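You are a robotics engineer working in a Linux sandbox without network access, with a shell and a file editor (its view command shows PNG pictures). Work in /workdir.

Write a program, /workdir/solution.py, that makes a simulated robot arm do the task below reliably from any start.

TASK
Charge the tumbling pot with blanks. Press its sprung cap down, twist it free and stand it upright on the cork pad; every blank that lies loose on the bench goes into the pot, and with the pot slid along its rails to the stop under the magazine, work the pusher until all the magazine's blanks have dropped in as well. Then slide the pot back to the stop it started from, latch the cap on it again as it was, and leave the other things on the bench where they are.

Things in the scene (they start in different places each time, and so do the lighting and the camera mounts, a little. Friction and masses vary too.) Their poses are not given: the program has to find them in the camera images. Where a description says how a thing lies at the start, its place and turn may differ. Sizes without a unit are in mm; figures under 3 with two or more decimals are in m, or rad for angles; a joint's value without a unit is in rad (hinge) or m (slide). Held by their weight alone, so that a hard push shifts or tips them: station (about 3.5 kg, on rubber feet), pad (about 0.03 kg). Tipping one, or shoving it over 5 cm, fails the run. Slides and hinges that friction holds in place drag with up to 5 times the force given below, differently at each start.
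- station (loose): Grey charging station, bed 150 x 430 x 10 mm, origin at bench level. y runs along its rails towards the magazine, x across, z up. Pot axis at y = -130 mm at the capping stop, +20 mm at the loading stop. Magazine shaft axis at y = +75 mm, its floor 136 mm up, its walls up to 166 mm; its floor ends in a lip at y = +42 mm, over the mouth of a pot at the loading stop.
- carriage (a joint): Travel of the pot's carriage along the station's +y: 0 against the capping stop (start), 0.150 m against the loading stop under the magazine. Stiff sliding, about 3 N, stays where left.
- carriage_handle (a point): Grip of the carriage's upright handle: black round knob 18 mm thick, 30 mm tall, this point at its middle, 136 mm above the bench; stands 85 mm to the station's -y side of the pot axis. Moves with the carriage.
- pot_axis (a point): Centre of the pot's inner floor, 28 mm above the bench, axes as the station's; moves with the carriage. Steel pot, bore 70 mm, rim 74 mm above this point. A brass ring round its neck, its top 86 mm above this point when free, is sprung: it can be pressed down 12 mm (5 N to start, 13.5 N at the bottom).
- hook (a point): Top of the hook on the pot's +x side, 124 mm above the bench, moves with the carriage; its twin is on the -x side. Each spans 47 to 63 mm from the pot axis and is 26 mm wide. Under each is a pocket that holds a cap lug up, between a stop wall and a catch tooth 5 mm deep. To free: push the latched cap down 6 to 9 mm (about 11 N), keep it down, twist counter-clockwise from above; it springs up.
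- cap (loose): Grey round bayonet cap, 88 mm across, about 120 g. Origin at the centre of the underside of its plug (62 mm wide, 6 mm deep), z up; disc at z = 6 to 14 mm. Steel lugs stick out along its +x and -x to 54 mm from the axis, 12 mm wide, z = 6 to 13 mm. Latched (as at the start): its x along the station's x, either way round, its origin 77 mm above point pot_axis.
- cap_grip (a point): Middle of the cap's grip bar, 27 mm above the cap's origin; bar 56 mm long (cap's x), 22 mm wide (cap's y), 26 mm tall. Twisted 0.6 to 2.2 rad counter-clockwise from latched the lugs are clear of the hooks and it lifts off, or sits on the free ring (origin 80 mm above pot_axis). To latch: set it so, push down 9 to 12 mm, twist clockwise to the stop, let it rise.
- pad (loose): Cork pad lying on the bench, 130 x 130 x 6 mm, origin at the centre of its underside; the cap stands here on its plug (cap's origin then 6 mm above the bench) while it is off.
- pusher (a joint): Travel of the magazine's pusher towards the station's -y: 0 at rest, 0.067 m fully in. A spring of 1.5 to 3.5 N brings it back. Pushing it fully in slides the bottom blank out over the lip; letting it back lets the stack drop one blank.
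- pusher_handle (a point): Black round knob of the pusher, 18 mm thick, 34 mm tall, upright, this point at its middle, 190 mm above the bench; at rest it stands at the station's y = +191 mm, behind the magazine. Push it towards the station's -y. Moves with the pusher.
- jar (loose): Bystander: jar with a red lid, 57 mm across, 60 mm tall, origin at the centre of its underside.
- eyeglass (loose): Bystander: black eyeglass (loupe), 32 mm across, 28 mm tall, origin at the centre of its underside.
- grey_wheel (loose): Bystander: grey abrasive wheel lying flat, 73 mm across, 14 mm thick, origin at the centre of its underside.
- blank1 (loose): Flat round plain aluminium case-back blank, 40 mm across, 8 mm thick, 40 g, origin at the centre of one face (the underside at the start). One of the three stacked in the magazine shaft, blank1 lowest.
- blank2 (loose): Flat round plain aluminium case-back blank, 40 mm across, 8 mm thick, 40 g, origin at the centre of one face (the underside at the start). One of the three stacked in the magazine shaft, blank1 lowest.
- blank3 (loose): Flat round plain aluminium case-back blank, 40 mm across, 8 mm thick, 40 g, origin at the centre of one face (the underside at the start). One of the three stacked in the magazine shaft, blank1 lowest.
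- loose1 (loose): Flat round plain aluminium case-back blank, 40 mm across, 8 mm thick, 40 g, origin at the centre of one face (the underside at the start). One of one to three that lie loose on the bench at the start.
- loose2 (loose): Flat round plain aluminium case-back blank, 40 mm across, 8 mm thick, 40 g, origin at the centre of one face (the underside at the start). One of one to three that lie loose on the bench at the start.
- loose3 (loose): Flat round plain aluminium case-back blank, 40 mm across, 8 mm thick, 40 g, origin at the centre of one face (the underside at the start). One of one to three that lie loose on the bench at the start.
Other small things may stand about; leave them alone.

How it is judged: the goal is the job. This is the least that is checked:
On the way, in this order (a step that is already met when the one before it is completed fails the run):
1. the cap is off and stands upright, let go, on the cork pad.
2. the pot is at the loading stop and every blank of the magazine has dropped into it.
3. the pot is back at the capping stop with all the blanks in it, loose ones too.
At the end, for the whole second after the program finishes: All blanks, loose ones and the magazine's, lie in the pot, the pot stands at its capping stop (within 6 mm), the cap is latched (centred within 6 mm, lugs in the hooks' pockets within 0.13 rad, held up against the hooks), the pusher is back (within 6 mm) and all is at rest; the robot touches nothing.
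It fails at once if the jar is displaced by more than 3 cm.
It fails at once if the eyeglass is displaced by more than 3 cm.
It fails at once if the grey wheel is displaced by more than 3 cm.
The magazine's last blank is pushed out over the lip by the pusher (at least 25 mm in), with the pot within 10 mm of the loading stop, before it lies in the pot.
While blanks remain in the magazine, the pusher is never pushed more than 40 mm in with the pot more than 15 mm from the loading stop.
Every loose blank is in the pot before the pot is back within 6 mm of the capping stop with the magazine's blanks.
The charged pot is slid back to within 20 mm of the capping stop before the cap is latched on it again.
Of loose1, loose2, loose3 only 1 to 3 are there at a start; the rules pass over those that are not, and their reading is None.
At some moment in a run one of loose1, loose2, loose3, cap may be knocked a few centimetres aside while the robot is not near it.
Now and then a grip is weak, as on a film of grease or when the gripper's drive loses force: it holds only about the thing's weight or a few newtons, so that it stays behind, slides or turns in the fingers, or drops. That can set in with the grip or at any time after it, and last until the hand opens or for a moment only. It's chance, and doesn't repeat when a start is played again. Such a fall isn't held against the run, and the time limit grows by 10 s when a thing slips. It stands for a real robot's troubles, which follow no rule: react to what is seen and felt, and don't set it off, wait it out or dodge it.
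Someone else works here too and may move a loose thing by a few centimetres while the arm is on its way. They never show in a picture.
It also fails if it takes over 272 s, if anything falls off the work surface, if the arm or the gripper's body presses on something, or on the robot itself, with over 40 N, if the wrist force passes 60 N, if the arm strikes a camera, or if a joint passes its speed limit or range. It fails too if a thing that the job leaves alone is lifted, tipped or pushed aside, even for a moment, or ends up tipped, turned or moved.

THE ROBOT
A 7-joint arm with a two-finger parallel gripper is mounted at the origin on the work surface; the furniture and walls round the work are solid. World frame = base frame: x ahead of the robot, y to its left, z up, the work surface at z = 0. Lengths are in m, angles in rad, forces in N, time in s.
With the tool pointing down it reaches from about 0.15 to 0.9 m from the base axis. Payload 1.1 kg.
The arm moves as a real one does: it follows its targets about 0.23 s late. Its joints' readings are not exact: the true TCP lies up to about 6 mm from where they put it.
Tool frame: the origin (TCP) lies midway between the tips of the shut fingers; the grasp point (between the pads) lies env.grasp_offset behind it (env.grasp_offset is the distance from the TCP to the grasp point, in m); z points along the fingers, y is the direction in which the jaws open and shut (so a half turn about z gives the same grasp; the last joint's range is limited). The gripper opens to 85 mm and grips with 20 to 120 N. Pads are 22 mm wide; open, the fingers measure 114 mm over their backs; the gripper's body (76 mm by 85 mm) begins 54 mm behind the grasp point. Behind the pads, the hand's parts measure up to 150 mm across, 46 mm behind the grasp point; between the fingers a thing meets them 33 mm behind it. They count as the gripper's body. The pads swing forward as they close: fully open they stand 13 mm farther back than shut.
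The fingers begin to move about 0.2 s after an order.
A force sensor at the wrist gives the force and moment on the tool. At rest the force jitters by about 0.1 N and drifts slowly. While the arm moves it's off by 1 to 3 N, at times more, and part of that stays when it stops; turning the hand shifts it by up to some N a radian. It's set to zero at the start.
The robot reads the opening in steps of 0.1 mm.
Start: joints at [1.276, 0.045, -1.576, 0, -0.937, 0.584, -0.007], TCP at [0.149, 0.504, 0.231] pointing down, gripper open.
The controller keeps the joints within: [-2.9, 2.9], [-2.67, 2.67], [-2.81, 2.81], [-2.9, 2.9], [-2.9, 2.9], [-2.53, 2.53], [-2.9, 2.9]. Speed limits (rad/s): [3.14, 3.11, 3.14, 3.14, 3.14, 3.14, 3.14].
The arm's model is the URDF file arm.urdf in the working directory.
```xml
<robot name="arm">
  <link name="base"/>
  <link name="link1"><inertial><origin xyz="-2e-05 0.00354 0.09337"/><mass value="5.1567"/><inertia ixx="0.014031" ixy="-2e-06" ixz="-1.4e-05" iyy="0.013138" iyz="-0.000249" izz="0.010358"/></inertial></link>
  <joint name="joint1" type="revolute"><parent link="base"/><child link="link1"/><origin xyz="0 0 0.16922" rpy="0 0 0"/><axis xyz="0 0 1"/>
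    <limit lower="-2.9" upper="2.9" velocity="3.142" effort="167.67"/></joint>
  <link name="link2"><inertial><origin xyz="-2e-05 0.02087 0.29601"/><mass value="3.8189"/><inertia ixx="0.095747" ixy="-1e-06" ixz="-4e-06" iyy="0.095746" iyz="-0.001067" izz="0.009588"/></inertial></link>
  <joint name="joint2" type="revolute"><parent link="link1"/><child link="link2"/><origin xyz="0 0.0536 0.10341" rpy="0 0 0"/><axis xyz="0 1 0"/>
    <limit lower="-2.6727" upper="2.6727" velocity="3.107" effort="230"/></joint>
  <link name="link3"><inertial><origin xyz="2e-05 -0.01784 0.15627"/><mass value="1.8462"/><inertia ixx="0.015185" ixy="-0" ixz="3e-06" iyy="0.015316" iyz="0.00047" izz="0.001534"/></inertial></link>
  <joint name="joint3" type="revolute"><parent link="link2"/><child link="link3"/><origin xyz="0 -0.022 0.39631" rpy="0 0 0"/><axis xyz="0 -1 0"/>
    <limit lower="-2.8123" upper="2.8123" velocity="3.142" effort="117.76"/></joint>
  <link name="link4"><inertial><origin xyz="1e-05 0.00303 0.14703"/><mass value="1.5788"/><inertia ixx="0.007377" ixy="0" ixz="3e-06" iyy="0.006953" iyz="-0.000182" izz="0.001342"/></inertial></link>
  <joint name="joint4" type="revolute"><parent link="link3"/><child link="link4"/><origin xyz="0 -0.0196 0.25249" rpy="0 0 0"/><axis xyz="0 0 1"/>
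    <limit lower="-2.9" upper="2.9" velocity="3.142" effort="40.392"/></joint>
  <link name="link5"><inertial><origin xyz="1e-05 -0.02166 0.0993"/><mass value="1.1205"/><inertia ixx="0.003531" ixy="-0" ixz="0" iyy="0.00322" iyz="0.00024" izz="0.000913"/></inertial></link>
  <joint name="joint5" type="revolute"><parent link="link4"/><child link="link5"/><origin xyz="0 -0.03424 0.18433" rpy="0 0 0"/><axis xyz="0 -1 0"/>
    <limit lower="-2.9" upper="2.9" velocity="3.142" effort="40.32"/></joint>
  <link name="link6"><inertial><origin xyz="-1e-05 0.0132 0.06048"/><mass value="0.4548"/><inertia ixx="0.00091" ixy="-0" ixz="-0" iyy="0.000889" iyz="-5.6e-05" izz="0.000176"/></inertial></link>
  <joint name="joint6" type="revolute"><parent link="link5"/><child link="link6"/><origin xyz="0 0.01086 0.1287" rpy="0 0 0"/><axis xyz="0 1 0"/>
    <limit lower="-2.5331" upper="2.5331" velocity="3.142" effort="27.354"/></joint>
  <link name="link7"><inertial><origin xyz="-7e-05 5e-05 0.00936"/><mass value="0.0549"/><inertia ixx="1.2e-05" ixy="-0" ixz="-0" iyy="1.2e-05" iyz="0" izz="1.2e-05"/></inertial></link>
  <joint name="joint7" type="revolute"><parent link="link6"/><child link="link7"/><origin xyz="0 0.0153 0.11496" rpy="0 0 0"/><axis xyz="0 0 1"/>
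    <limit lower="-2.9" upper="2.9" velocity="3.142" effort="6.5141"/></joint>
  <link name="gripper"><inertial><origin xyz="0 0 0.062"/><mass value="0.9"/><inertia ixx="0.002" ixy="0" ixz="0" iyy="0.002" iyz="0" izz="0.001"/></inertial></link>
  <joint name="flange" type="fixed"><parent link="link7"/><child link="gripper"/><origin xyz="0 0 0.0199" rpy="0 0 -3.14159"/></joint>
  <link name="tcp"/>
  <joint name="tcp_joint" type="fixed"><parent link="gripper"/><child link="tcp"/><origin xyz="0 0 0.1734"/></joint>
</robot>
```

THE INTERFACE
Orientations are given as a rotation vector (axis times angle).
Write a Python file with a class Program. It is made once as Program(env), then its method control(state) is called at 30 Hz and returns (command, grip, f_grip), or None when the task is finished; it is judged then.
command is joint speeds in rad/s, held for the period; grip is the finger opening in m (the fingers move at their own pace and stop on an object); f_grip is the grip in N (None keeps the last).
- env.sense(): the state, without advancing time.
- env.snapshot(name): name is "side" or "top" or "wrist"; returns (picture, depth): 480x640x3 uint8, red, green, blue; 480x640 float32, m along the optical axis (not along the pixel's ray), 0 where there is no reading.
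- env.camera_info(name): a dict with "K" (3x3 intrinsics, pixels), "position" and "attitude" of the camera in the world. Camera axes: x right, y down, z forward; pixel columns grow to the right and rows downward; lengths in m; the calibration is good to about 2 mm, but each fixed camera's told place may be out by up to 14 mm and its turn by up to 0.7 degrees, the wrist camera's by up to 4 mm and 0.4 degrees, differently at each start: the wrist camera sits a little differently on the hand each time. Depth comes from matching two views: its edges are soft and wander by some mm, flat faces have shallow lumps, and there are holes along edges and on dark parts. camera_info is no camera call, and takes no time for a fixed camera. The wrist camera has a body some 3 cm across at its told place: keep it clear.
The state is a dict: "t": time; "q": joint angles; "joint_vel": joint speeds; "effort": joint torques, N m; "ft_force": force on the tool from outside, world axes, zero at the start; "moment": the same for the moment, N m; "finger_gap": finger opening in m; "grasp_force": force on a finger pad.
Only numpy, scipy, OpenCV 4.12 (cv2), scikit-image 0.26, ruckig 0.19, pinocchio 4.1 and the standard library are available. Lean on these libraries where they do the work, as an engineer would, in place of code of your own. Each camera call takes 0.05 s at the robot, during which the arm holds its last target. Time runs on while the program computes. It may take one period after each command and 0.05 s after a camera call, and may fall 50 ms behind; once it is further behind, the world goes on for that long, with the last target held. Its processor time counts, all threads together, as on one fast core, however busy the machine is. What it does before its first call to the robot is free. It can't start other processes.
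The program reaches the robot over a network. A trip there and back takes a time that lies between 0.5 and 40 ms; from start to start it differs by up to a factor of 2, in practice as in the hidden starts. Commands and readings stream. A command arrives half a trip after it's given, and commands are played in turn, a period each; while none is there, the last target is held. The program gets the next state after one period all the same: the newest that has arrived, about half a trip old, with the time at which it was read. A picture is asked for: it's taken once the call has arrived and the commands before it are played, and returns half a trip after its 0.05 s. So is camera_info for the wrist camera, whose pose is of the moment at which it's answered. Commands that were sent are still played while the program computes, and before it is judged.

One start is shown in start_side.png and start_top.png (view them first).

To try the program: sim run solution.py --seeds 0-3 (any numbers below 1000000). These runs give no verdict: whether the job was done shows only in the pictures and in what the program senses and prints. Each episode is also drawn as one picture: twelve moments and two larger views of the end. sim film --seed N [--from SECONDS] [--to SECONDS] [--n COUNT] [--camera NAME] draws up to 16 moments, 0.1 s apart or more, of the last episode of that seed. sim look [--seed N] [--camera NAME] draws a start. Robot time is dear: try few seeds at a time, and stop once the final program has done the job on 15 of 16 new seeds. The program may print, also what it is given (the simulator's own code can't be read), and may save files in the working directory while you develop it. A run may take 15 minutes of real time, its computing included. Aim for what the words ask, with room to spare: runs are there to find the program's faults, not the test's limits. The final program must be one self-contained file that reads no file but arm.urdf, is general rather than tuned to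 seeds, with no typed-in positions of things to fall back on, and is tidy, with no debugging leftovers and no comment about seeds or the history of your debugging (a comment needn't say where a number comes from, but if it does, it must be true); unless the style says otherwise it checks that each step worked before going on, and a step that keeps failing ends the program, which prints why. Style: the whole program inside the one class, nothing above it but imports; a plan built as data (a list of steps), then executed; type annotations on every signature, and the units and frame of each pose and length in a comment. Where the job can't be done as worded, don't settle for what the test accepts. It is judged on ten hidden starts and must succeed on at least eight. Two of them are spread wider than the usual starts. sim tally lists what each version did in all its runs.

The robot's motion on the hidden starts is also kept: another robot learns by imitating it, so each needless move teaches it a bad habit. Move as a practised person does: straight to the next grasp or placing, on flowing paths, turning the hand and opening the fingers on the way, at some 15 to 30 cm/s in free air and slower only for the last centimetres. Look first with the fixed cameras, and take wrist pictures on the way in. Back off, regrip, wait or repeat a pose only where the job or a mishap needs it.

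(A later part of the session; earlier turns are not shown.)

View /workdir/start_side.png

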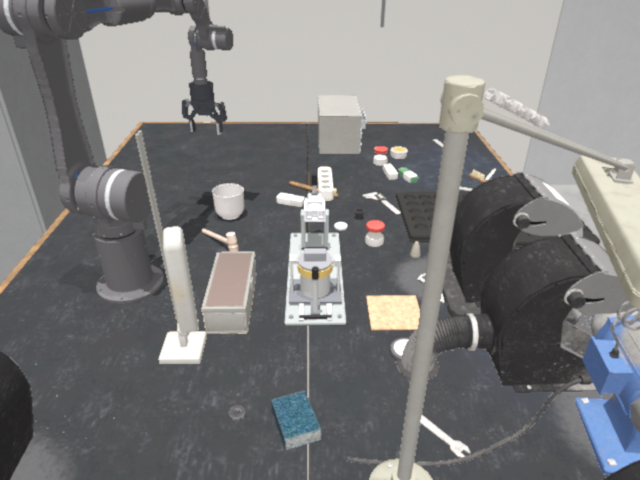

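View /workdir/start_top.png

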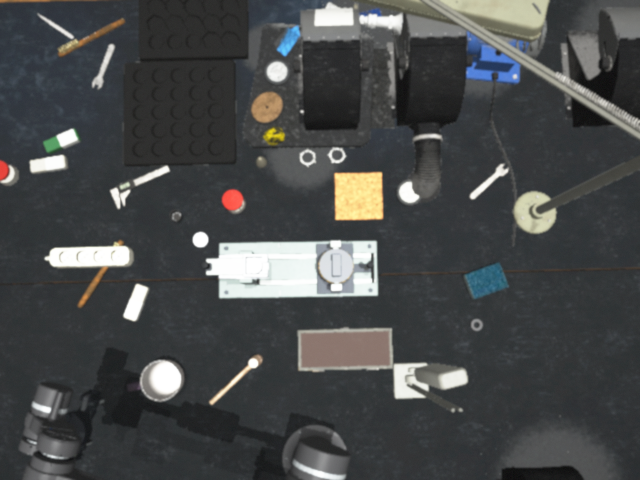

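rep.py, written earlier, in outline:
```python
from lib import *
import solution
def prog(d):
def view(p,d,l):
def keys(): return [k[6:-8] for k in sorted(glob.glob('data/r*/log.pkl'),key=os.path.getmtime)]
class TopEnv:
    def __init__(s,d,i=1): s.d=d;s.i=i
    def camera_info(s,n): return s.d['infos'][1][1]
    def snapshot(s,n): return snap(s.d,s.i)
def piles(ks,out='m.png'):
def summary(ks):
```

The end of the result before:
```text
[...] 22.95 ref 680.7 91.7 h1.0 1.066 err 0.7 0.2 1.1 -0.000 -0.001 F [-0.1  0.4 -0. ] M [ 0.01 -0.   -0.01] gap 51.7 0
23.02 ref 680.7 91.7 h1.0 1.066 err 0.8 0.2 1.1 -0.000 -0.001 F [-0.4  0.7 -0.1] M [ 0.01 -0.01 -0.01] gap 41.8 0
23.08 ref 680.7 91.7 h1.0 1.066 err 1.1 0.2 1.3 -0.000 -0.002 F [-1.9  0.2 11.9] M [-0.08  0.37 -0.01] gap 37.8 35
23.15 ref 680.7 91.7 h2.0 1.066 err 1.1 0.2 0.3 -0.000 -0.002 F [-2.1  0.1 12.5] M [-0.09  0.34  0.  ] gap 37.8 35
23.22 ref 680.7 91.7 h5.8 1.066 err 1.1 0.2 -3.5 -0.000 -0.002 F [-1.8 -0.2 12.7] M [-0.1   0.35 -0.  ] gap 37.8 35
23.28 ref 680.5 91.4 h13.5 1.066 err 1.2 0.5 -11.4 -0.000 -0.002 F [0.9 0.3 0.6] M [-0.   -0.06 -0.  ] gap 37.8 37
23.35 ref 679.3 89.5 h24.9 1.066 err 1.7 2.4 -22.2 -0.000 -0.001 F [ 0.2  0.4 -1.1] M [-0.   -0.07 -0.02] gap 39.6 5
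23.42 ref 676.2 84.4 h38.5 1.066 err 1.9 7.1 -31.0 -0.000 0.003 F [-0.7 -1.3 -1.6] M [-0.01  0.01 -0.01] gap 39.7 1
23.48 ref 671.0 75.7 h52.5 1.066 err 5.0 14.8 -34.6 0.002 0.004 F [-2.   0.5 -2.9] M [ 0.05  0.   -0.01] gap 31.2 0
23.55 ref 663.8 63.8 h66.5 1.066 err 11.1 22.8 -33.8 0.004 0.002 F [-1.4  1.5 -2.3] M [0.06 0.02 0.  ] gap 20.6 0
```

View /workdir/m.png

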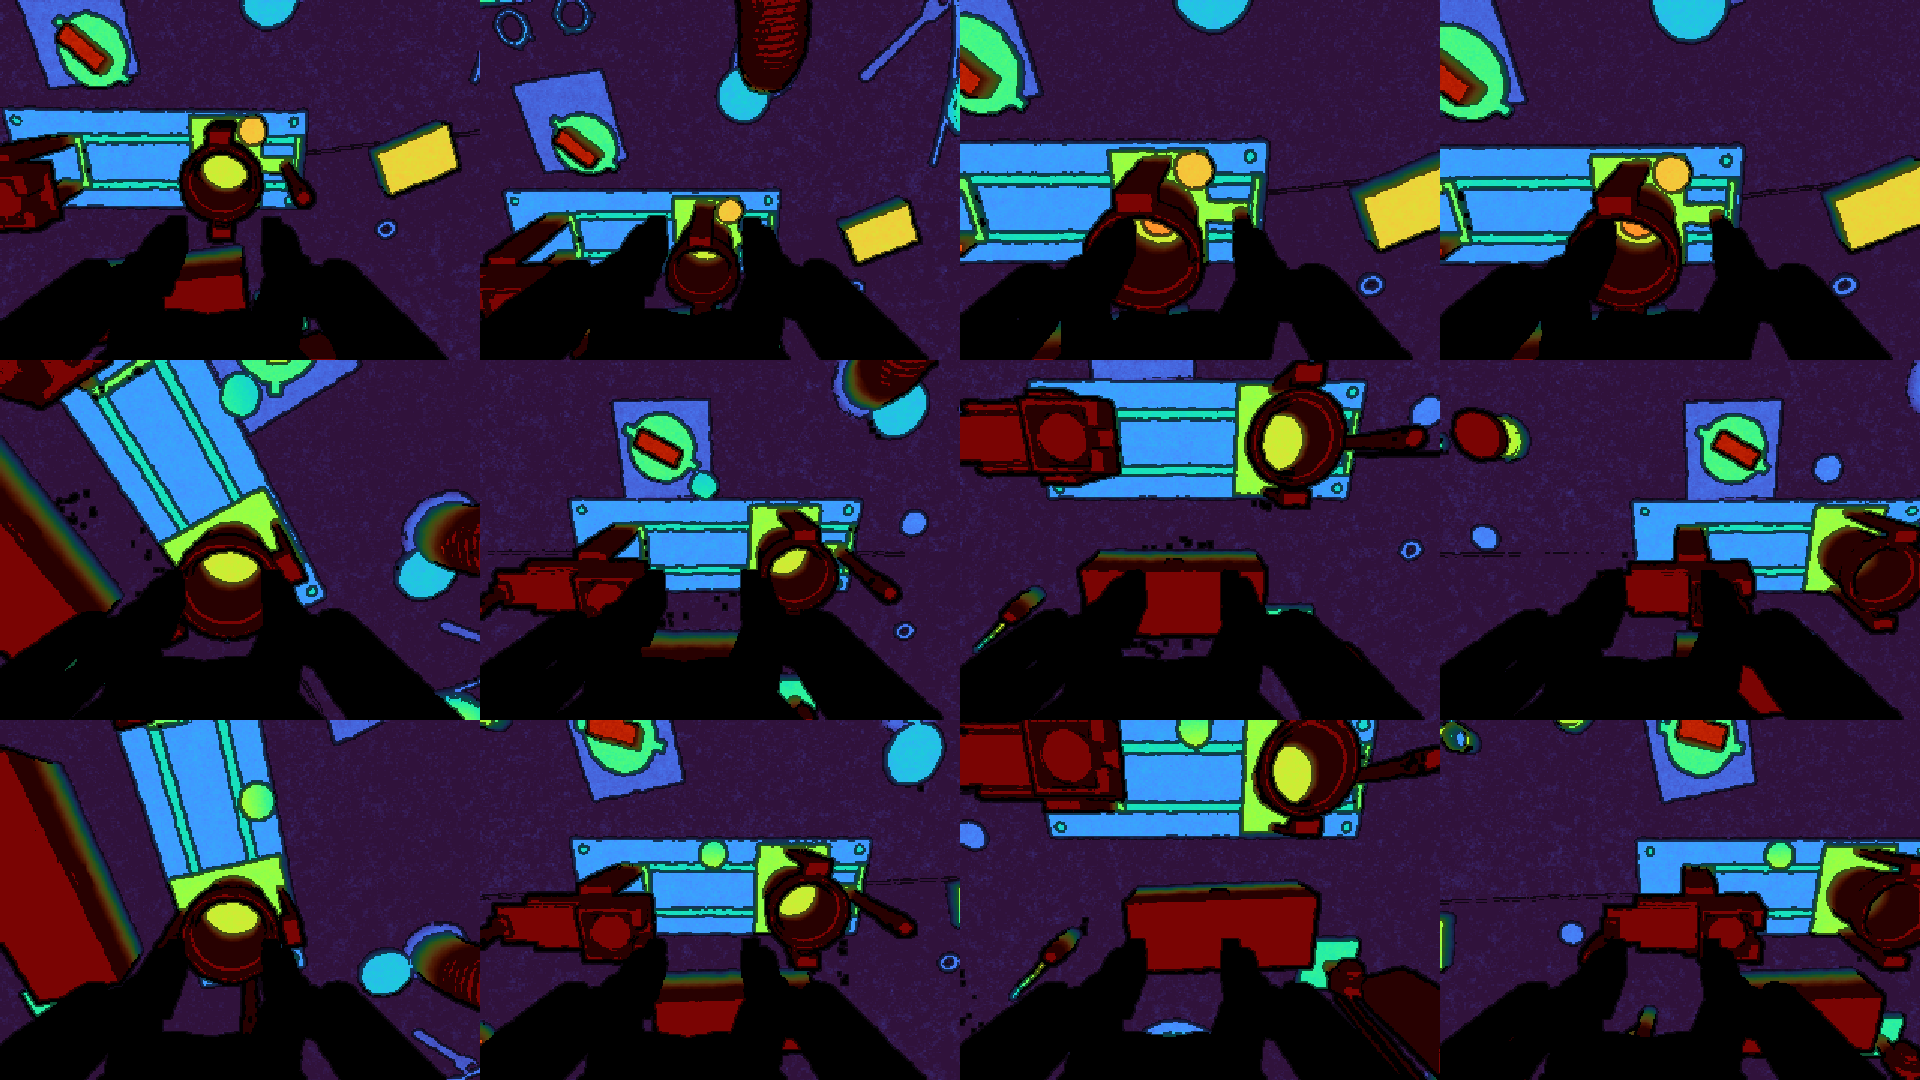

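```bash
cd /workdir; python - 2>/dev/null <<'E'
from rep import *
allr=[]
for k in keys()[-12:]:
    d=load(k);p=prog(d)
    for l in d['looks']:
        v=view(p,d,l)
        for patch in p.patches(v.points, v.level & (v.hsv[..., 1] < 80), 40, 6000):
            A=cv2.contourArea(cv2.convexHull(patch[:, :2].copy()))
            if not .0005<A<.0015: continue
            c=patch.mean(0);n=np.linalg.svd(patch-c,full_matrices=False)[2][2];n*=np.sign(n[2]);sd=np.std((patch-c)@n)
            m,r=cv2.minEnclosingCircle(patch[:,:2]*1000);r/=1000;m=np.array(m)/1000
            ro=A/np.pi/r/r
            if ro<.7 or r>.024: continue
            if min(np.linalg.norm(m-l['things'][x]['place']) for x in('pot','mag'))<.025: continue
            det=any(x[0]=='b' and t['seen']==l['t'] and np.linalg.norm(t['place']-m)<.01 for x,t in l['things'].items())
            ar=v.points[p.near(v,m,.05)];rad=np.linalg.norm(ar[:,:2]-m,axis=1);dr=(c-ar)@n
            allr.append((det,r,ro,sd))
            if not det: print(k[:6],l['i'],m.round(3),'h%.4f r%.4f round %.2f sd %.4f tilt %.2f rim %.4f V%d'%(c[2],r,ro,sd,np.hypot(*n[:2]),np.median(dr[(rad>.024)&(rad<.03)]),np.median(v.hsv[p.near(v,m,.012)][:,2])))
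a=np.array(allr);print(np.percentile(a[a[:,0]==1][:,1:],[0,2,50,98,100],axis=0))
E
```

```text
0.3413 5 [0.49  0.335] h0.0082 r0.0176 round 0.75 sd 0.0004 tilt 0.01 rim 0.0081 V255
0.3413 10 [0.813 0.003] h-0.0000 r0.0142 round 0.90 sd 0.0003 tilt 0.01 rim -0.0001 V112
0.3413 10 [ 0.816 -0.081] h0.0000 r0.0144 round 0.90 sd 0.0004 tilt 0.01 rim -0.0002 V106
0.3413 11 [ 0.813 -0.084] h-0.0000 r0.0144 round 0.77 sd 0.0003 tilt 0.02 rim 0.0001 V110
0.3413 11 [0.81  0.001] h-0.0000 r0.0146 round 0.91 sd 0.0003 tilt 0.01 rim -0.0001 V70
0.3413 11 [0.844 0.255] h0.0190 r0.0174 round 0.90 sd 0.0003 tilt 0.19 rim -0.0056 V75
0.3413 12 [0.807 0.   ] h-0.0001 r0.0151 round 0.90 sd 0.0003 tilt 0.00 rim -0.0001 V156
0.3413 12 [0.842 0.255] h0.0191 r0.0175 round 0.88 sd 0.0003 tilt 0.20 rim -0.0067 V100
0.3413 13 [ 0.811 -0.085] h-0.0000 r0.0143 round 0.79 sd 0.0003 tilt 0.01 rim -0.0004 V141
0.3413 13 [ 0.808 -0.   ] h-0.0001 r0.0145 round 0.93 sd 0.0003 tilt 0.00 rim -0.0001 V155
0.3413 13 [0.895 0.254] h0.0196 r0.0176 round 0.90 sd 0.0003 tilt 0.22 rim -0.0055 V99
0.3413 13 [0.843 0.254] h0.0192 r0.0173 round 0.91 sd 0.0003 tilt 0.21 rim -0.0069 V100
0.3413 26 [0.847 0.407] h0.0204 r0.0178 round 0.75 sd 0.0005 tilt 0.22 rim -0.0061 V73
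0.3631 12 [0.5   0.368] h0.0000 r0.0181 round 0.72 sd 0.0003 tilt 0.01 rim -0.0001 V22
0.3631 16 [0.547 0.521] h0.0255 r0.0162 round 0.82 sd 0.0005 tilt 0.00 rim -0.0163 V223
0.3631 17 [0.548 0.52 ] h0.0254 r0.0163 round 0.70 sd 0.0003 tilt 0.00 rim -0.0162 V215
0.3446 2 [0.528 0.397] h0.0083 r0.0179 round 0.85 sd 0.0004 tilt 0.01 rim 0.0080 V255
0.3446 15 [0.551 0.523] h0.0253 r0.0148 round 0.73 sd 0.0006 tilt 0.02 rim -0.0162 V245
0.3446 16 [0.551 0.568] h0.0254 r0.0162 round 0.76 sd 0.0005 tilt 0.01 rim -0.0164 V218
0.3446 16 [0.551 0.521] h0.0253 r0.0159 round 0.77 sd 0.0003 tilt 0.02 rim -0.0163 V221
0.3446 17 [0.551 0.521] h0.0253 r0.0171 round 0.74 sd 0.0003 tilt 0.01 rim -0.0163 V220
0.3739 7 [ 0.816 -0.   ] h-0.0001 r0.0139 round 0.87 sd 0.0003 tilt 0.01 rim -0.0005 V108
0.3739 8 [ 0.813 -0.001] h-0.0000 r0.0145 round 0.88 sd 0.0003 tilt 0.01 rim -0.0002 V110
0.3739 9 [ 0.813 -0.001] h-0.0000 r0.0145 round 0.90 sd 0.0003 tilt 0.01 rim -0.0002 V111
0.3739 10 [ 0.818 -0.082] h-0.0000 r0.0145 round 0.77 sd 0.0003 tilt 0.01 rim -0.0005 V103
0.3739 21 [0.546 0.522] h0.0256 r0.0154 round 0.87 sd 0.0004 tilt 0.01 rim -0.0160 V232
0.3739 22 [0.545 0.521] h0.0255 r0.0166 round 0.87 sd 0.0003 tilt 0.01 rim -0.0163 V219
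0.3739 22 [0.655 0.266] h0.0263 r0.0234 round 0.79 sd 0.0004 tilt 0.02 rim 0.0258 V120
0.3739 34 [ 0.339 -0.443] h0.0080 r0.0140 round 0.86 sd 0.0004 tilt 0.01 rim 0.0080 V83
0.3739 36 [ 0.819 -0.084] h-0.0000 r0.0143 round 0.79 sd 0.0003 tilt 0.01 rim -0.0007 V103
0.3739 37 [ 0.813 -0.002] h0.0000 r0.0149 round 0.86 sd 0.0003 tilt 0.00 rim -0.0003 V111
0.3676 4 [ 0.61 -0.25] h0.0079 r0.0184 round 0.86 sd 0.0004 tilt 0.00 rim 0.0078 V236
0.3676 7 [ 0.817 -0.082] h-0.0001 r0.0144 round 0.80 sd 0.0004 tilt 0.00 rim -0.0003 V102
0.3676 8 [ 0.817 -0.082] h0.0000 r0.0144 round 0.86 sd 0.0003 tilt 0.01 rim -0.0004 V108
0.3676 9 [ 0.818 -0.082] h-0.0000 r0.0143 round 0.90 sd 0.0003 tilt 0.01 rim -0.0004 V111
0.3676 33 [ 0.34  -0.442] h0.0078 r0.0138 round 0.86 sd 0.0003 tilt 0.01 rim 0.0078 V86
0.3676 35 [ 0.818 -0.082] h-0.0000 r0.0146 round 0.86 sd 0.0003 tilt 0.01 rim -0.0003 V107
0.3714 5 [ 0.337 -0.442] h0.0079 r0.0140 round 0.84 sd 0.0003 tilt 0.03 rim 0.0078 V91
0.3714 8 [ 0.815 -0.001] h0.0000 r0.0142 round 0.89 sd 0.0003 tilt 0.00 rim -0.0004 V116
0.3714 9 [ 0.815 -0.001] h-0.0001 r0.0148 round 0.84 sd 0.0003 tilt 0.00 rim -0.0006 V117
0.3714 15 [ 0.337 -0.442] h0.0079 r0.0139 round 0.84 sd 0.0003 tilt 0.03 rim 0.0080 V89
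0.3714 28 [ 0.338 -0.442] h0.0077 r0.0133 round 0.92 sd 0.0003 tilt 0.02 rim 0.0076 V91
0.3714 36 [ 0.338 -0.443] h0.0078 r0.0140 round 0.85 sd 0.0003 tilt 0.00 rim 0.0078 V88
0.3714 39 [ 0.814 -0.003] h-0.0000 r0.0145 round 0.79 sd 0.0003 tilt 0.01 rim -0.0008 V116
0.3714 41 [ 0.338 -0.442] h0.0075 r0.0144 round 0.84 sd 0.0005 tilt 0.02 rim 0.0073 V92
0.3433 7 [ 0.816 -0.001] h-0.0001 r0.0136 round 0.90 sd 0.0004 tilt 0.00 rim -0.0004 V100
0.3433 8 [ 0.814 -0.003] h-0.0001 r0.0146 round 0.81 sd 0.0003 tilt 0.01 rim -0.0006 V113
0.3433 9 [ 0.813 -0.003] h-0.0000 r0.0144 round 0.84 sd 0.0003 tilt 0.00 rim -0.0004 V118
0.3433 10 [ 0.812 -0.002] h-0.0000 r0.0140 round 0.85 sd 0.0003 tilt 0.01 rim -0.0003 V122
0.3433 16 [ 0.338 -0.442] h0.0078 r0.0146 round 0.82 sd 0.0004 tilt 0.01 rim 0.0079 V96
0.3433 23 [ 0.337 -0.441] h0.0077 r0.0139 round 0.89 sd 0.0003 tilt 0.01 rim 0.0077 V73
0.3433 26 [0.816 0.001] h-0.0000 r0.0142 round 0.84 sd 0.0003 tilt 0.01 rim -0.0004 V105
0.3433 27 [ 0.813 -0.003] h-0.0000 r0.0142 round 0.88 sd 0.0003 tilt 0.00 rim -0.0003 V112
0.3503 7 [ 0.814 -0.001] h-0.0000 r0.0140 round 0.86 sd 0.0003 tilt 0.00 rim -0.0003 V91
0.3503 8 [ 0.812 -0.001] h-0.0001 r0.0146 round 0.90 sd 0.0003 tilt 0.00 rim -0.0002 V97
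0.3503 9 [ 0.812 -0.001] h-0.0001 r0.0149 round 0.85 sd 0.0003 tilt 0.01 rim -0.0002 V108
0.3503 16 [ 0.549 -0.284] h0.0081 r0.0176 round 0.88 sd 0.0003 tilt 0.01 rim 0.0080 V255
0.3503 29 [ 0.339 -0.441] h0.0077 r0.0137 round 0.89 sd 0.0003 tilt 0.00 rim 0.0078 V109
0.3503 30 [ 0.439 -0.173] h0.0101 r0.0175 round 0.70 sd 0.0003 tilt 0.02 rim -0.0045 V202
0.3503 32 [ 0.814 -0.   ] h-0.0000 r0.0141 round 0.89 sd 0.0003 tilt 0.00 rim -0.0004 V87
0.3536 8 [ 0.812 -0.   ] h-0.0000 r0.0152 round 0.87 sd 0.0003 tilt 0.00 rim -0.0002 V116
0.3536 9 [ 0.818 -0.082] h0.0001 r0.0140 round 0.88 sd 0.0004 tilt 0.03 rim -0.0004 V110
0.3536 12 [ 0.819 -0.086] h-0.0000 r0.0143 round 0.81 sd 0.0003 tilt 0.00 rim -0.0038 V100
0.3536 13 [0.813 0.   ] h0.0000 r0.0149 round 0.88 sd 0.0003 tilt 0.01 rim -0.0001 V115
0.3536 13 [ 0.817 -0.084] h-0.0000 r0.0143 round 0.83 sd 0.0003 tilt 0.00 rim -0.0005 V110
0.3536 20 [ 0.529 -0.246] h0.0325 r0.0173 round 0.86 sd 0.0003 tilt 0.01 rim 0.0156 V196
0.3536 21 [ 0.337 -0.444] h0.0078 r0.0137 round 0.89 sd 0.0005 tilt 0.01 rim 0.0078 V86
0.3536 22 [0.528 0.279] h0.0082 r0.0184 round 0.72 sd 0.0004 tilt 0.01 rim 0.0080 V255
0.3536 23 [ 0.531 -0.242] h0.0323 r0.0173 round 0.83 sd 0.0004 tilt 0.01 rim -0.0027 V255
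0.3536 24 [ 0.531 -0.247] h0.0323 r0.0176 round 0.88 sd 0.0003 tilt 0.01 rim -0.0139 V232
0.3536 25 [0.488 0.393] h0.0080 r0.0175 round 0.87 sd 0.0004 tilt 0.01 rim 0.0079 V244
0.3536 26 [0.485 0.395] h0.0082 r0.0175 round 0.85 sd 0.0003 tilt 0.00 rim 0.0081 V255
0.3536 28 [ 0.335 -0.44 ] h0.0078 r0.0139 round 0.86 sd 0.0004 tilt 0.01 rim 0.0078 V77
0.3536 29 [ 0.337 -0.441] h0.0079 r0.0138 round 0.87 sd 0.0004 tilt 0.00 rim 0.0079 V94
0.3536 30 [ 0.529 -0.244] h0.0324 r0.0176 round 0.92 sd 0.0003 tilt 0.01 rim -0.0111 V197
0.3536 30 [ 0.337 -0.442] h0.0078 r0.0133 round 0.90 sd 0.0003 tilt 0.02 rim 0.0081 V94
0.3536 31 [ 0.529 -0.244] h0.0323 r0.0176 round 0.90 sd 0.0003 tilt 0.00 rim -0.0073 V196
0.3536 32 [ 0.529 -0.244] h0.0324 r0.0176 round 0.91 sd 0.0003 tilt 0.01 rim -0.0097 V197
0.3536 32 [ 0.337 -0.442] h0.0078 r0.0138 round 0.88 sd 0.0004 tilt 0.03 rim 0.0082 V93
0.3536 33 [ 0.53  -0.244] h0.0324 r0.0172 round 0.91 sd 0.0003 tilt 0.00 rim -0.0050 V196
0.3536 33 [ 0.337 -0.442] h0.0077 r0.0136 round 0.88 sd 0.0003 tilt 0.03 rim 0.0079 V94
0.3536 34 [ 0.529 -0.245] h0.0323 r0.0177 round 0.91 sd 0.0003 tilt 0.01 rim -0.0106 V196
0.3536 34 [ 0.337 -0.442] h0.0078 r0.0141 round 0.84 sd 0.0004 tilt 0.02 rim 0.0081 V93
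0.3536 35 [ 0.529 -0.244] h0.0323 r0.0174 round 0.91 sd 0.0003 tilt 0.01 rim -0.0052 V196
0.3536 35 [ 0.338 -0.442] h0.0078 r0.0139 round 0.85 sd 0.0002 tilt 0.00 rim 0.0079 V94
0.3536 36 [ 0.529 -0.244] h0.0323 r0.0174 round 0.92 sd 0.0003 tilt 0.00 rim -0.0104 V196
0.3536 36 [ 0.338 -0.442] h0.0077 r0.0137 round 0.88 sd 0.0003 tilt 0.00 rim 0.0077 V93
0.3536 37 [ 0.529 -0.244] h0.0324 r0.0177 round 0.89 sd 0.0003 tilt 0.01 rim -0.0096 V196
0.3536 37 [ 0.338 -0.441] h0.0078 r0.0138 round 0.84 sd 0.0003 tilt 0.01 rim 0.0078 V94
0.3536 38 [ 0.529 -0.245] h0.0323 r0.0179 round 0.90 sd 0.0003 tilt 0.01 rim -0.0116 V196
0.3536 38 [ 0.338 -0.441] h0.0078 r0.0141 round 0.84 sd 0.0004 tilt 0.01 rim 0.0079 V94
0.3536 39 [ 0.53  -0.245] h0.0323 r0.0174 round 0.91 sd 0.0003 tilt 0.00 rim -0.0081 V196
0.3536 39 [ 0.337 -0.441] h0.0079 r0.0135 round 0.88 sd 0.0003 tilt 0.00 rim 0.0078 V94
0.3536 40 [ 0.528 -0.245] h0.0323 r0.0179 round 0.87 sd 0.0003 tilt 0.00 rim -0.0101 V196
0.3536 40 [ 0.337 -0.442] h0.0078 r0.0139 round 0.86 sd 0.0004 tilt 0.02 rim 0.0080 V93
0.3536 41 [ 0.53  -0.244] h0.0323 r0.0176 round 0.89 sd 0.0003 tilt 0.00 rim -0.0068 V196
0.3536 42 [ 0.529 -0.245] h0.0324 r0.0175 round 0.91 sd 0.0003 tilt 0.00 rim -0.0109 V196
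0.3536 42 [ 0.337 -0.442] h0.0077 r0.0137 round 0.88 sd 0.0003 tilt 0.03 rim 0.0084 V93
0.3536 43 [ 0.529 -0.245] h0.0323 r0.0175 round 0.90 sd 0.0003 tilt 0.01 rim -0.0063 V196
0.3536 44 [ 0.529 -0.245] h0.0323 r0.0180 round 0.88 sd 0.0003 tilt 0.00 rim -0.0080 V196
0.3536 44 [ 0.337 -0.442] h0.0076 r0.0138 round 0.87 sd 0.0003 tilt 0.02 rim 0.0079 V93
0.3629 5 [ 0.339 -0.444] h0.0078 r0.0139 round 0.83 sd 0.0003 tilt 0.01 rim 0.0079 V85
0.3629 13 [ 0.814 -0.   ] h-0.0001 r0.0146 round 0.76 sd 0.0003 tilt 0.00 rim -0.0003 V108
0.3629 19 [0.682 0.09 ] h0.0081 r0.0183 round 0.85 sd 0.0004 tilt 0.00 rim 0.0081 V229
0.3629 22 [ 0.813 -0.001] h-0.0001 r0.0143 round 0.77 sd 0.0003 tilt 0.01 rim -0.0004 V123
0.3629 30 [ 0.818 -0.08 ] h-0.0002 r0.0135 round 0.90 sd 0.0004 tilt 0.01 rim -0.0007 V109
0.3629 31 [ 0.533 -0.416] h0.0080 r0.0170 round 0.90 sd 0.0004 tilt 0.00 rim 0.0078 V241
0.3629 35 [ 0.53  -0.418] h0.0082 r0.0190 round 0.77 sd 0.0004 tilt 0.00 rim 0.0079 V213
0.3629 37 [ 0.813 -0.311] h0.1284 r0.0212 round 0.70 sd 0.0015 tilt 0.29 rim 0.0116 V67
0.3629 37 [ 0.819 -0.08 ] h-0.0001 r0.0139 round 0.84 sd 0.0004 tilt 0.01 rim -0.0005 V109
0.3629 38 [ 0.613 -0.183] h0.0082 r0.0172 round 0.89 sd 0.0004 tilt 0.01 rim 0.0082 V241
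0.3629 43 [ 0.612 -0.181] h0.0080 r0.0174 round 0.88 sd 0.0004 tilt 0.01 rim 0.0078 V248
0.3629 44 [ 0.818 -0.081] h-0.0001 r0.0138 round 0.84 sd 0.0004 tilt 0.01 rim -0.0005 V109
0.3629 46 [ 0.435 -0.283] h0.0102 r0.0159 round 0.70 sd 0.0004 tilt 0.00 rim -0.0056 V136
0.3629 49 [ 0.531 -0.417] h0.0082 r0.0182 round 0.83 sd 0.0004 tilt 0.00 rim 0.0079 V213
0.3629 52 [ 0.534 -0.416] h0.0080 r0.0173 round 0.83 sd 0.0003 tilt 0.01 rim 0.0078 V241
0.3629 57 [ 0.611 -0.181] h0.0081 r0.0177 round 0.87 sd 0.0004 tilt 0.01 rim 0.0079 V248
0.3629 58 [0.814 0.003] h-0.0003 r0.0141 round 0.80 sd 0.0004 tilt 0.01 rim -0.0005 V114
0.3629 63 [ 0.533 -0.418] h0.0081 r0.0186 round 0.79 sd 0.0004 tilt 0.00 rim 0.0079 V213
0.3629 66 [ 0.614 -0.183] h0.0081 r0.0171 round 0.90 sd 0.0004 tilt 0.01 rim 0.0081 V241
0.3652 8 [ 0.817 -0.082] h0.0000 r0.0143 round 0.82 sd 0.0003 tilt 0.00 rim -0.0004 V104
0.3652 12 [ 0.819 -0.083] h-0.0000 r0.0148 round 0.79 sd 0.0003 tilt 0.00 rim -0.0003 V96
0.3652 13 [ 0.819 -0.082] h-0.0000 r0.0147 round 0.82 sd 0.0003 tilt 0.00 rim -0.0003 V98
0.3652 14 [ 0.82  -0.081] h-0.0000 r0.0154 round 0.78 sd 0.0003 tilt 0.00 rim -0.0003 V96
0.3652 22 [ 0.339 -0.443] h0.0079 r0.0136 round 0.89 sd 0.0004 tilt 0.02 rim 0.0080 V85
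0.3652 27 [ 0.072 -0.019] h0.0105 r0.0161 round 0.74 sd 0.0011 tilt 0.20 rim 0.0056 V65
0.3652 33 [0.543 0.523] h0.0254 r0.0151 round 0.80 sd 0.0004 tilt 0.01 rim -0.0165 V229
0.3652 34 [0.541 0.521] h0.0254 r0.0157 round 0.86 sd 0.0003 tilt 0.01 rim -0.0165 V219
0.3652 43 [ 0.339 -0.442] h0.0078 r0.0140 round 0.85 sd 0.0004 tilt 0.04 rim 0.0079 V81
0.3652 53 [ 0.818 -0.082] h0.0000 r0.0148 round 0.81 sd 0.0003 tilt 0.01 rim -0.0001 V97
0.3476 5 [ 0.34  -0.439] h0.0078 r0.0139 round 0.83 sd 0.0003 tilt 0.01 rim 0.0078 V104
0.3476 7 [ 0.813 -0.001] h-0.0002 r0.0144 round 0.81 sd 0.0003 tilt 0.01 rim -0.0007 V94
0.3476 8 [ 0.813 -0.001] h-0.0001 r0.0148 round 0.78 sd 0.0003 tilt 0.00 rim -0.0006 V89
0.3476 9 [ 0.814 -0.002] h-0.0000 r0.0144 round 0.79 sd 0.0003 tilt 0.00 rim -0.0003 V90
0.3476 13 [0.423 0.261] h0.0078 r0.0180 round 0.86 sd 0.0003 tilt 0.01 rim 0.0078 V241
0.3476 17 [ 0.537 -0.06 ] h0.0216 r0.0165 round 0.88 sd 0.0003 tilt 0.19 rim 0.0114 V226
0.3476 18 [ 0.535 -0.061] h0.0225 r0.0175 round 0.74 sd 0.0003 tilt 0.19 rim 0.0108 V244
0.3476 18 [0.424 0.256] h0.0079 r0.0188 round 0.77 sd 0.0004 tilt 0.01 rim 0.0079 V232
0.3476 20 [ 0.538 -0.059] h0.0214 r0.0168 round 0.88 sd 0.0004 tilt 0.18 rim 0.0116 V240
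0.3476 21 [ 0.539 -0.062] h0.0216 r0.0170 round 0.90 sd 0.0003 tilt 0.18 rim 0.0111 V240
0.3476 24 [ 0.339 -0.439] h0.0077 r0.0144 round 0.82 sd 0.0005 tilt 0.01 rim 0.0075 V90
0.3476 25 [ 0.535 -0.062] h0.0225 r0.0178 round 0.72 sd 0.0003 tilt 0.18 rim 0.0108 V245
0.3476 25 [0.425 0.256] h0.0080 r0.0184 round 0.80 sd 0.0004 tilt 0.01 rim 0.0081 V232
0.3476 31 [ 0.537 -0.06 ] h0.0216 r0.0169 round 0.90 sd 0.0003 tilt 0.18 rim 0.0115 V225
0.3476 31 [ 0.339 -0.44 ] h0.0076 r0.0150 round 0.78 sd 0.0003 tilt 0.01 rim 0.0079 V90
0.3476 32 [ 0.535 -0.061] h0.0224 r0.0176 round 0.74 sd 0.0003 tilt 0.17 rim 0.0109 V244
0.3476 32 [0.425 0.255] h0.0079 r0.0182 round 0.81 sd 0.0004 tilt 0.01 rim 0.0079 V232
0.3476 34 [ 0.539 -0.058] h0.0215 r0.0163 round 0.89 sd 0.0003 tilt 0.19 rim 0.0113 V240
0.3476 34 [ 0.531 -0.142] h0.0242 r0.0210 round 0.71 sd 0.0004 tilt 0.01 rim 0.0000 V137
0.3476 38 [ 0.537 -0.06 ] h0.0216 r0.0166 round 0.90 sd 0.0003 tilt 0.19 rim 0.0114 V225
0.3476 39 [ 0.535 -0.061] h0.0223 r0.0177 round 0.74 sd 0.0003 tilt 0.19 rim 0.0108 V244
0.3476 39 [0.424 0.255] h0.0079 r0.0183 round 0.82 sd 0.0004 tilt 0.01 rim 0.0079 V232
0.3476 45 [ 0.34 -0.44] h0.0078 r0.0158 round 0.72 sd 0.0005 tilt 0.02 rim 0.0080 V88
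0.3476 46 [ 0.535 -0.061] h0.0224 r0.0177 round 0.73 sd 0.0003 tilt 0.19 rim 0.0111 V244
0.3476 46 [0.424 0.255] h0.0078 r0.0180 round 0.84 sd 0.0004 tilt 0.01 rim 0.0078 V232
0.3476 48 [ 0.538 -0.059] h0.0215 r0.0164 round 0.90 sd 0.0003 tilt 0.18 rim 0.0112 V240
0.3476 49 [ 0.416 -0.237] h0.0101 r0.0176 round 0.72 sd 0.0004 tilt 0.01 rim -0.0058 V194
0.3476 52 [ 0.339 -0.439] h0.0076 r0.0150 round 0.77 sd 0.0004 tilt 0.01 rim 0.0077 V90
0.3476 53 [ 0.535 -0.061] h0.0225 r0.0174 round 0.74 sd 0.0003 tilt 0.18 rim 0.0112 V244
0.3476 53 [0.424 0.255] h0.0079 r0.0179 round 0.84 sd 0.0004 tilt 0.01 rim 0.0080 V232
0.3476 54 [0.425 0.26 ] h0.0076 r0.0176 round 0.83 sd 0.0004 tilt 0.01 rim 0.0077 V245
0.3476 59 [ 0.537 -0.06 ] h0.0215 r0.0165 round 0.89 sd 0.0004 tilt 0.18 rim 0.0110 V225
0.3476 59 [ 0.338 -0.439] h0.0078 r0.0148 round 0.74 sd 0.0004 tilt 0.01 rim 0.0078 V89
0.3476 60 [ 0.535 -0.062] h0.0225 r0.0176 round 0.74 sd 0.0003 tilt 0.18 rim 0.0111 V244
0.3476 60 [0.423 0.256] h0.0079 r0.0189 round 0.74 sd 0.0004 tilt 0.01 rim 0.0079 V232
0.3476 62 [ 0.538 -0.059] h0.0215 r0.0166 round 0.87 sd 0.0003 tilt 0.19 rim 0.0112 V240
0.3476 62 [ 0.531 -0.142] h0.0243 r0.0212 round 0.72 sd 0.0004 tilt 0.02 rim -0.0016 V137
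0.3476 66 [ 0.537 -0.061] h0.0215 r0.0167 round 0.85 sd 0.0003 tilt 0.19 rim 0.0110 V225
0.3476 66 [ 0.339 -0.439] h0.0078 r0.0147 round 0.78 sd 0.0004 tilt 0.01 rim 0.0077 V90
0.3476 67 [ 0.535 -0.061] h0.0225 r0.0176 round 0.71 sd 0.0004 tilt 0.18 rim 0.0110 V244
0.3476 67 [0.424 0.255] h0.0079 r0.0177 round 0.85 sd 0.0004 tilt 0.01 rim 0.0079 V232
0.3476 69 [0.814 0.002] h-0.0002 r0.0136 round 0.86 sd 0.0004 tilt 0.00 rim -0.0004 V93
[[0.0163 0.7738 0.0003]
 [0.0166 0.8141 0.0003]
 [0.0177 0.8994 0.0003]
 [0.0186 0.9414 0.0004]
 [0.0189 0.9503 0.0004]]
```

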